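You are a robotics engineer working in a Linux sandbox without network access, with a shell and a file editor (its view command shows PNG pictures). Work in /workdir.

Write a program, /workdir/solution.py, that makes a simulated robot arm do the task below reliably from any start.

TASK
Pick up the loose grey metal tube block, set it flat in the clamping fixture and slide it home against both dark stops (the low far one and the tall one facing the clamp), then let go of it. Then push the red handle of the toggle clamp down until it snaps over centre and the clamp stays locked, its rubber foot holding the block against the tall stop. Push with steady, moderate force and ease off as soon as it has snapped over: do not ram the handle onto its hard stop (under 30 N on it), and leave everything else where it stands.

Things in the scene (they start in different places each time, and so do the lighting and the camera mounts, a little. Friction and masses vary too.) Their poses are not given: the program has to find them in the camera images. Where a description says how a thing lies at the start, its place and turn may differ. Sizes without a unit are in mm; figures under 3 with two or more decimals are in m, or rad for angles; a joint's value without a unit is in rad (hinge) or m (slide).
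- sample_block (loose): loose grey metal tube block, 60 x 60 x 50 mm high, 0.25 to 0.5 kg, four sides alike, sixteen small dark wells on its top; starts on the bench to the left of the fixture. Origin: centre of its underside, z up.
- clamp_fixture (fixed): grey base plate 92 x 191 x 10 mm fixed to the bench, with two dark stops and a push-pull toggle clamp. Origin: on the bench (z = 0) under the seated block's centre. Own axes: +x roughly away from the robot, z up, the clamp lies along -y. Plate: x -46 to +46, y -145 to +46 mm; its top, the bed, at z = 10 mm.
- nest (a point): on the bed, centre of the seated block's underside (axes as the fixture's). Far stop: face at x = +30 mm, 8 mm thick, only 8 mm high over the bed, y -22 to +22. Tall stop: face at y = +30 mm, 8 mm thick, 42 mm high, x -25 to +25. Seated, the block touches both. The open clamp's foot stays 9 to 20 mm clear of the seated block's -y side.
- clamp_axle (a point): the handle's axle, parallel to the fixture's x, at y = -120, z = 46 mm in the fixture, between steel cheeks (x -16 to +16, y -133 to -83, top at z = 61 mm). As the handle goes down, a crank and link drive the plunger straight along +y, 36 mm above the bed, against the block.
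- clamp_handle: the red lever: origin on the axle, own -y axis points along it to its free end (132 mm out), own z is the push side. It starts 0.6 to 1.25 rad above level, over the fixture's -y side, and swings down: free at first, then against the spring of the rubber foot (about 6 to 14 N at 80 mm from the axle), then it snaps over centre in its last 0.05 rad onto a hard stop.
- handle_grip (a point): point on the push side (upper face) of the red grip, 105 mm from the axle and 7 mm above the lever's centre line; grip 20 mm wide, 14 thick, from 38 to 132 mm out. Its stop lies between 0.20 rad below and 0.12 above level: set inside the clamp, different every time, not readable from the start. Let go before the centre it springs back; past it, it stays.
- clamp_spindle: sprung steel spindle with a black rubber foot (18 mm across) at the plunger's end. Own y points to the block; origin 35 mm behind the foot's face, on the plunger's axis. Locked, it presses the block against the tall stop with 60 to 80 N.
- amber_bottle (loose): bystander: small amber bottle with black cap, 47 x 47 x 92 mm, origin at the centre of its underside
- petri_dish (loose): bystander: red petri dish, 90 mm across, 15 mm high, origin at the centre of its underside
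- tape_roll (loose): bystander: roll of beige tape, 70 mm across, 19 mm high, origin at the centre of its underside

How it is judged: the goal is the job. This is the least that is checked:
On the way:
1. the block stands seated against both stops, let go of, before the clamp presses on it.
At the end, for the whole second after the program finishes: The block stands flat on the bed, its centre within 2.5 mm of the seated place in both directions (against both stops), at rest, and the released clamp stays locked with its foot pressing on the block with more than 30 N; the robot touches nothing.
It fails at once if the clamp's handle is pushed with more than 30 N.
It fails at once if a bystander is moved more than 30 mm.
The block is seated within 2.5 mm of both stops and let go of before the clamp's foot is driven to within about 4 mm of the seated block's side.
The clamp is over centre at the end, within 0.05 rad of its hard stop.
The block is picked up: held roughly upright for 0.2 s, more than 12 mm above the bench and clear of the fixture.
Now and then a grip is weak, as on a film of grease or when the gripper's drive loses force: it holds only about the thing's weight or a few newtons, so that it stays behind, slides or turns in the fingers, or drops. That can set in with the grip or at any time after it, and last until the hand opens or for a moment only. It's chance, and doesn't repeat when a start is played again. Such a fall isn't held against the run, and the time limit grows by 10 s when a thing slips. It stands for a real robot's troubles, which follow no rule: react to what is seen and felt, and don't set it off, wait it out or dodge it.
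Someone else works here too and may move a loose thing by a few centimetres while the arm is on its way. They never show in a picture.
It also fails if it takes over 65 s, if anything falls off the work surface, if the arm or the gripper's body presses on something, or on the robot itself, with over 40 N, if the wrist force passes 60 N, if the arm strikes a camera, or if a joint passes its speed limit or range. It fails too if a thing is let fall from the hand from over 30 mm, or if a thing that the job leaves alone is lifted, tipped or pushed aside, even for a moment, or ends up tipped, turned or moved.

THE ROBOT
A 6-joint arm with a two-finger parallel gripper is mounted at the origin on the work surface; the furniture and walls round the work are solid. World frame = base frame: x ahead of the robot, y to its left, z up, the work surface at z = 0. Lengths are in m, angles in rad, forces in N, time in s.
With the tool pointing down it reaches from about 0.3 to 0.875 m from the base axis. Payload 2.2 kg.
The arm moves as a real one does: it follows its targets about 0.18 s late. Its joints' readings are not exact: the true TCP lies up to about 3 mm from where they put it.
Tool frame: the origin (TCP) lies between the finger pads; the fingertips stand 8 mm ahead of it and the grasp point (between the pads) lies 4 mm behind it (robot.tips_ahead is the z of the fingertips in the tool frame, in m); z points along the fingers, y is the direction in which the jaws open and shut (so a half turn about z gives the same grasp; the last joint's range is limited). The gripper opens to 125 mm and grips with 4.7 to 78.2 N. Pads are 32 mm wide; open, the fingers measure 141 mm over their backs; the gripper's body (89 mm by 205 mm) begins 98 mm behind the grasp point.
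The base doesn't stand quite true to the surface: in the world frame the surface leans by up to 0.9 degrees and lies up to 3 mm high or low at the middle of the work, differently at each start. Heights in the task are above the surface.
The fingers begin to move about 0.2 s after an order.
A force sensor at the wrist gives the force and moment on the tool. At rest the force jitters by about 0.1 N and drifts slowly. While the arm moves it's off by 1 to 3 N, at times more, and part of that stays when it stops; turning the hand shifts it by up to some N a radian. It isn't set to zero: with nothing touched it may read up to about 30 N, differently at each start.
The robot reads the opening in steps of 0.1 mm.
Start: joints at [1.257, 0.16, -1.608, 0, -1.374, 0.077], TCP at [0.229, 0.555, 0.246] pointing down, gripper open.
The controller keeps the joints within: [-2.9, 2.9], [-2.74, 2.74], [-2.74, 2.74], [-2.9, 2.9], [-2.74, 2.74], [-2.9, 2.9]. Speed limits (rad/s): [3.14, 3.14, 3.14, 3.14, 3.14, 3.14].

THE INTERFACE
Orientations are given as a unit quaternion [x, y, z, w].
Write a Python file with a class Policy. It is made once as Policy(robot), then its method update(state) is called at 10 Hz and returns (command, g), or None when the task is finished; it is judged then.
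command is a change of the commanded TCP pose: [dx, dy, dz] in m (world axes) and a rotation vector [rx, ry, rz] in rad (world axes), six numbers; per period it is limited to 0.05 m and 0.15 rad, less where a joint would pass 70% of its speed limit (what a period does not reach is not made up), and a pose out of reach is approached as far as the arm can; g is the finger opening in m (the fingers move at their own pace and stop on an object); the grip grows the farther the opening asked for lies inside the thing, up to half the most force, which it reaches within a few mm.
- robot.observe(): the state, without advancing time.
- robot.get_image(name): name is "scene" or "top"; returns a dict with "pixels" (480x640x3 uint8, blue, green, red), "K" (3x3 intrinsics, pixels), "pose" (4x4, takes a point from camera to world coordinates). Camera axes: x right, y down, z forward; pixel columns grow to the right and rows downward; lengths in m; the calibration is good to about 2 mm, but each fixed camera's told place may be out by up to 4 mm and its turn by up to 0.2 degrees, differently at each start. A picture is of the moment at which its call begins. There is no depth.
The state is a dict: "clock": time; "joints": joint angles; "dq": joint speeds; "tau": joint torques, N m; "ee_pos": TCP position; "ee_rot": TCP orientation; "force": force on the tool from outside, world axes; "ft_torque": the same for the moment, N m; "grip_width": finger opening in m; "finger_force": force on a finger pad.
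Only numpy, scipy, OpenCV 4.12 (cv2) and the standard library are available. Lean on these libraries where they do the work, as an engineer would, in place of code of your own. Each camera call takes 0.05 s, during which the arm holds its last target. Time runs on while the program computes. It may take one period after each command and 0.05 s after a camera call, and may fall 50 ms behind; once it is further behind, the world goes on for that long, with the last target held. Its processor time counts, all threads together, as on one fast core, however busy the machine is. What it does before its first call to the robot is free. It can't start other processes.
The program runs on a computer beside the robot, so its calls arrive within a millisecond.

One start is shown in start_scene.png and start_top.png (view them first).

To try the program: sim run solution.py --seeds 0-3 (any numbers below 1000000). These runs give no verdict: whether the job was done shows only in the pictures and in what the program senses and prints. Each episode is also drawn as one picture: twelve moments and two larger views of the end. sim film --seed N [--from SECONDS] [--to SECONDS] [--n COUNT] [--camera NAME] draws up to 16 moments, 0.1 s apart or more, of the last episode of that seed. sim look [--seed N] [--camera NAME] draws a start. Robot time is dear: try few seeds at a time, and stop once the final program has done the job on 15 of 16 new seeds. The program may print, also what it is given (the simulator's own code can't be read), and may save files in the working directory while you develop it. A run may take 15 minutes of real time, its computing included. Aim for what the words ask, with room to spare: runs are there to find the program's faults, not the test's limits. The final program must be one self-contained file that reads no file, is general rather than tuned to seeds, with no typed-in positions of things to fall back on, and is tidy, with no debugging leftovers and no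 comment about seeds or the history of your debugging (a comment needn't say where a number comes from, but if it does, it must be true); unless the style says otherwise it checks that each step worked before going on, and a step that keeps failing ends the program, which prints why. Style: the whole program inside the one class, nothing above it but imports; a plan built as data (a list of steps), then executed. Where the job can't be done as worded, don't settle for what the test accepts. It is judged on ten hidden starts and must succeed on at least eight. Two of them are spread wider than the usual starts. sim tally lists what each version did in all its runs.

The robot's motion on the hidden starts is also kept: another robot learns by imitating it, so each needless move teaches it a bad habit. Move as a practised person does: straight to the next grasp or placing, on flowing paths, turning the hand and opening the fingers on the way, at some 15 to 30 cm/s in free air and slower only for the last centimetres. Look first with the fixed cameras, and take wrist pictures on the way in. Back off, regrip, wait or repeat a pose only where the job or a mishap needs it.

View /workdir/start_scene.png

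View /workdir/start_top.png

```bash
cd /workdir; ls -la; sim --help; sim run --help; sim look --help; sim film --help; nproc; python3 -c "import cv2,scipy,numpy;print(cv2.__version__,scipy.__version__,numpy.__version__)"
```

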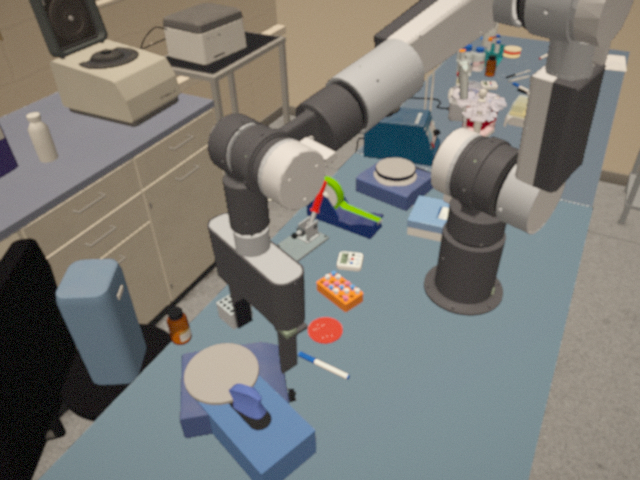

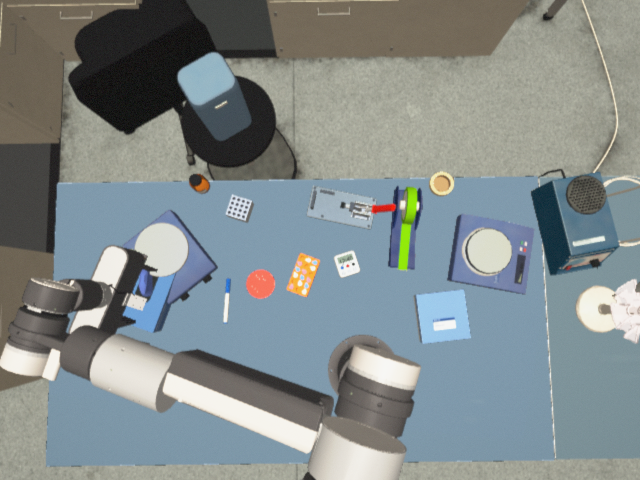

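```text
total 936
drwxr-xr-x  3 agent agent   4096 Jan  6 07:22 .
drwxr-xr-x 23 root  root    4096 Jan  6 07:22 ..
drwxr-xr-x  2 agent agent   4096 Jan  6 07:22 pics
-rw-r--r--  1 agent agent 490294 Jan  1  1970 start_scene.png
-rw-r--r--  1 agent agent 453646 Jan  1  1970 start_top.png
usage: sim [-h] {run,look,film,tally} ...

positional arguments:
  {run,look,film,tally}

options:
  -h, --help            show this help message and exit
usage: sim run [-h] [--seeds SEEDS] [--film] program

positional arguments:
  program

options:
  -h, --help     show this help message and exit
  --seeds SEEDS
  --film
usage: sim look [-h] [--seed SEED] [--camera CAMERA]

options:
  -h, --help       show this help message and exit
  --seed SEED
  --camera CAMERA
usage: sim film [-h] [--seed SEED] [--from START] [--to STOP] [--n N]
                [--camera CAMERA]

options:
  -h, --help       show this help message and exit
  --seed SEED
  --from START
  --to STOP
  --n N
  --camera CAMERA
4
4.12.0 1.16.1 2.3.5
```

```bash
cd /workdir; mkdir -p data; cat > grab.py <<'E'
import numpy as np, pickle, os, glob
class Policy:
    def __init__(s, robot):
        s.r=robot
    def update(s, st):
        d={'st':st}
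        for n in('top','scene'):
            d[n]=[s.r.get_image(n) for _ in range(3)]
        k=len(glob.glob('data/s*.pkl'))
        import time
        pickle.dump(d,open('data/s%d_%d.pkl'%(time.time_ns(),os.getpid()),'wb'))
        np.set_printoptions(precision=4,suppress=True)
        print(st); print([a for a in dir(s.r) if a[0]!='_'], s.r.tips_ahead)
        for n in('top','scene'): print(d[n][0]['K'],d[n][0]['pose'], d[n][0].keys())
        return None
E
sim run grab.py --seeds 0-1; ls data pics; sim look --seed 2; sim tally
```

```text
seed 0: ran (1.6 s)
  peaks (forces smoothed over 0.04 s; joint_speed as a share of its limit): {'wrist_N': 0.15, 'joint_speed': 0.0}
  printed:
    {'clock': 0.0, 'joints': array([ 1.2568,  0.1601, -1.6079,  0.0025, -1.3737,  0.0767]), 'dq': array([ 0.0011, -0.0004, -0.0005,  0.    , -0.0002,  0.0004]), 'tau': array([ -0.0352, -44.3998,  33.8683,  -1.8636,  -0.0138,   0.0041]), 'ee_pos': array([0.2276, 0.555 , 0.2463]), 'ee_rot': array([ 0.8311,  0.5562, -0.0008, -0.0009]), 'force': array([  6.9317,  13.5677, -22.7415]), 'ft_torque': array([ 0.3279, -0.4135, -0.1453]), 'finger_force': 0.0, 'grip_width': 0.125083}
    ['PlanningError', 'get_image', 'observe', 'tips_ahead'] 0.008
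    [[499.2143   0.     318.4   ]
     [  0.     499.2143 242.1627]
     [  0.       0.       1.    ]] [[ 0.0041 -0.9973  0.0734  0.2461]
     [-1.     -0.0036  0.0068  0.1171]
     [-0.0066 -0.0734 -0.9973  1.4233]
     [ 0.      0.      0.      1.    ]] dict_keys(['pixels', 'K', 'pose'])
    [[547.1178   0.     324.9232]
     [  0.     547.1178 238.9079]
     [  0.       0.       1.    ]] [[-0.9004 -0.2597  0.3489 -0.1615]
     [-0.4344  0.5791 -0.6899  1.0293]
     [-0.0229 -0.7728 -0.6343  0.9646]
     [ 0.      0.      0.      1.    ]] dict_keys(['pixels', 'K', 'pose'])
seed 1: ran (1.6 s)
  peaks (forces smoothed over 0.04 s; joint_speed as a share of its limit): {'wrist_N': 0.13, 'joint_speed': 0.0}
  printed:
    {'clock': 0.0, 'joints': array([ 1.2569,  0.1601, -1.6181,  0.0025, -1.3735,  0.0767]), 'dq': array([ 0.0003,  0.0005, -0.0021,  0.0008,  0.0013,  0.0006]), 'tau': array([ -0.5036, -43.8817,  30.2174,  -1.9044,  -0.1119,   0.0082]), 'ee_pos': array([0.226 , 0.5503, 0.2408]), 'ee_rot': array([ 0.831 ,  0.5562, -0.0047,  0.0022]), 'force': array([  2.0881, -12.7598,  -5.8595]), 'ft_torque': array([-0.1302,  0.059 , -0.1547]), 'finger_force': 0.0, 'grip_width': 0.125083}
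    ['PlanningError', 'get_image', 'observe', 'tips_ahead'] 0.008
    [[499.2143   0.     318.4   ]
     [  0.     499.2143 242.1627]
     [  0.       0.       1.    ]] [[-0.0193 -0.9991  0.0365  0.2656]
     [-0.9998  0.019  -0.0087  0.1187]
     [ 0.008  -0.0366 -0.9993  1.4184]
     [ 0.      0.      0.      1.    ]] dict_keys(['pixels', 'K', 'pose'])
    [[547.1178   0.     324.9232]
     [  0.     547.1178 238.9079]
     [  0.       0.       1.    ]] [[-0.881  -0.306   0.3607 -0.1345]
     [-0.473   0.5569 -0.6828  1.0559]
     [ 0.008  -0.7722 -0.6353  0.9636]
     [ 0.      0.      0.      1.    ]] dict_keys(['pixels', 'K', 'pose'])
2 run
data:
s1799220178331113993_868.pkl
s1799220178449462980_867.pkl

pics:
picture: /workdir/pics/look_1.png
version 1, grab.py: 2 runs, on seeds 0-1; peak wrist force 0 N, highest fall 0 mm, largest shift of a thing to be left alone 0 mm
The program as it stands hasn't run.
```

```bash
cd /workdir; sim run grab.py --seeds 2-13 | grep -c ran; cat > show.py <<'E'
import pickle,glob,cv2,numpy as np
fs=sorted(glob.glob('data/s*.pkl'))
T=[];S=[]
for i,f in enumerate(fs):
    d=pickle.load(open(f,'rb'))
    t=d['top'][0]['pixels'][130:330,130:530].copy(); s=d['scene'][0]['pixels'][150:400,130:450].copy()
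    t=cv2.resize(t,None,fx=1.5,fy=1.5,interpolation=cv2.INTER_CUBIC); s=cv2.resize(s,None,fx=1.25,fy=1.25,interpolation=cv2.INTER_CUBIC)
    cv2.putText(t,str(i),(5,20),0,.7,(0,255,255),2);cv2.putText(s,str(i),(5,20),0,.7,(0,255,255),2)
    T.append(t);S.append(s)
def grid(L,n):
    while len(L)%n:L.append(L[0]*0)
    return np.vstack([np.hstack(L[i:i+n]) for i in range(0,len(L),n)])
cv2.imwrite('T.png',grid(T,3));cv2.imwrite('S.png',grid(S,4))
print(np.std(d['top'][0]['pixels'].astype(float)-d['top'][1]['pixels'])/1.414)
E
python3 show.py; ls pics
```

View /workdir/T.png

View /workdir/S.png

```text
12
1.3764770856229696
look_1.png
```

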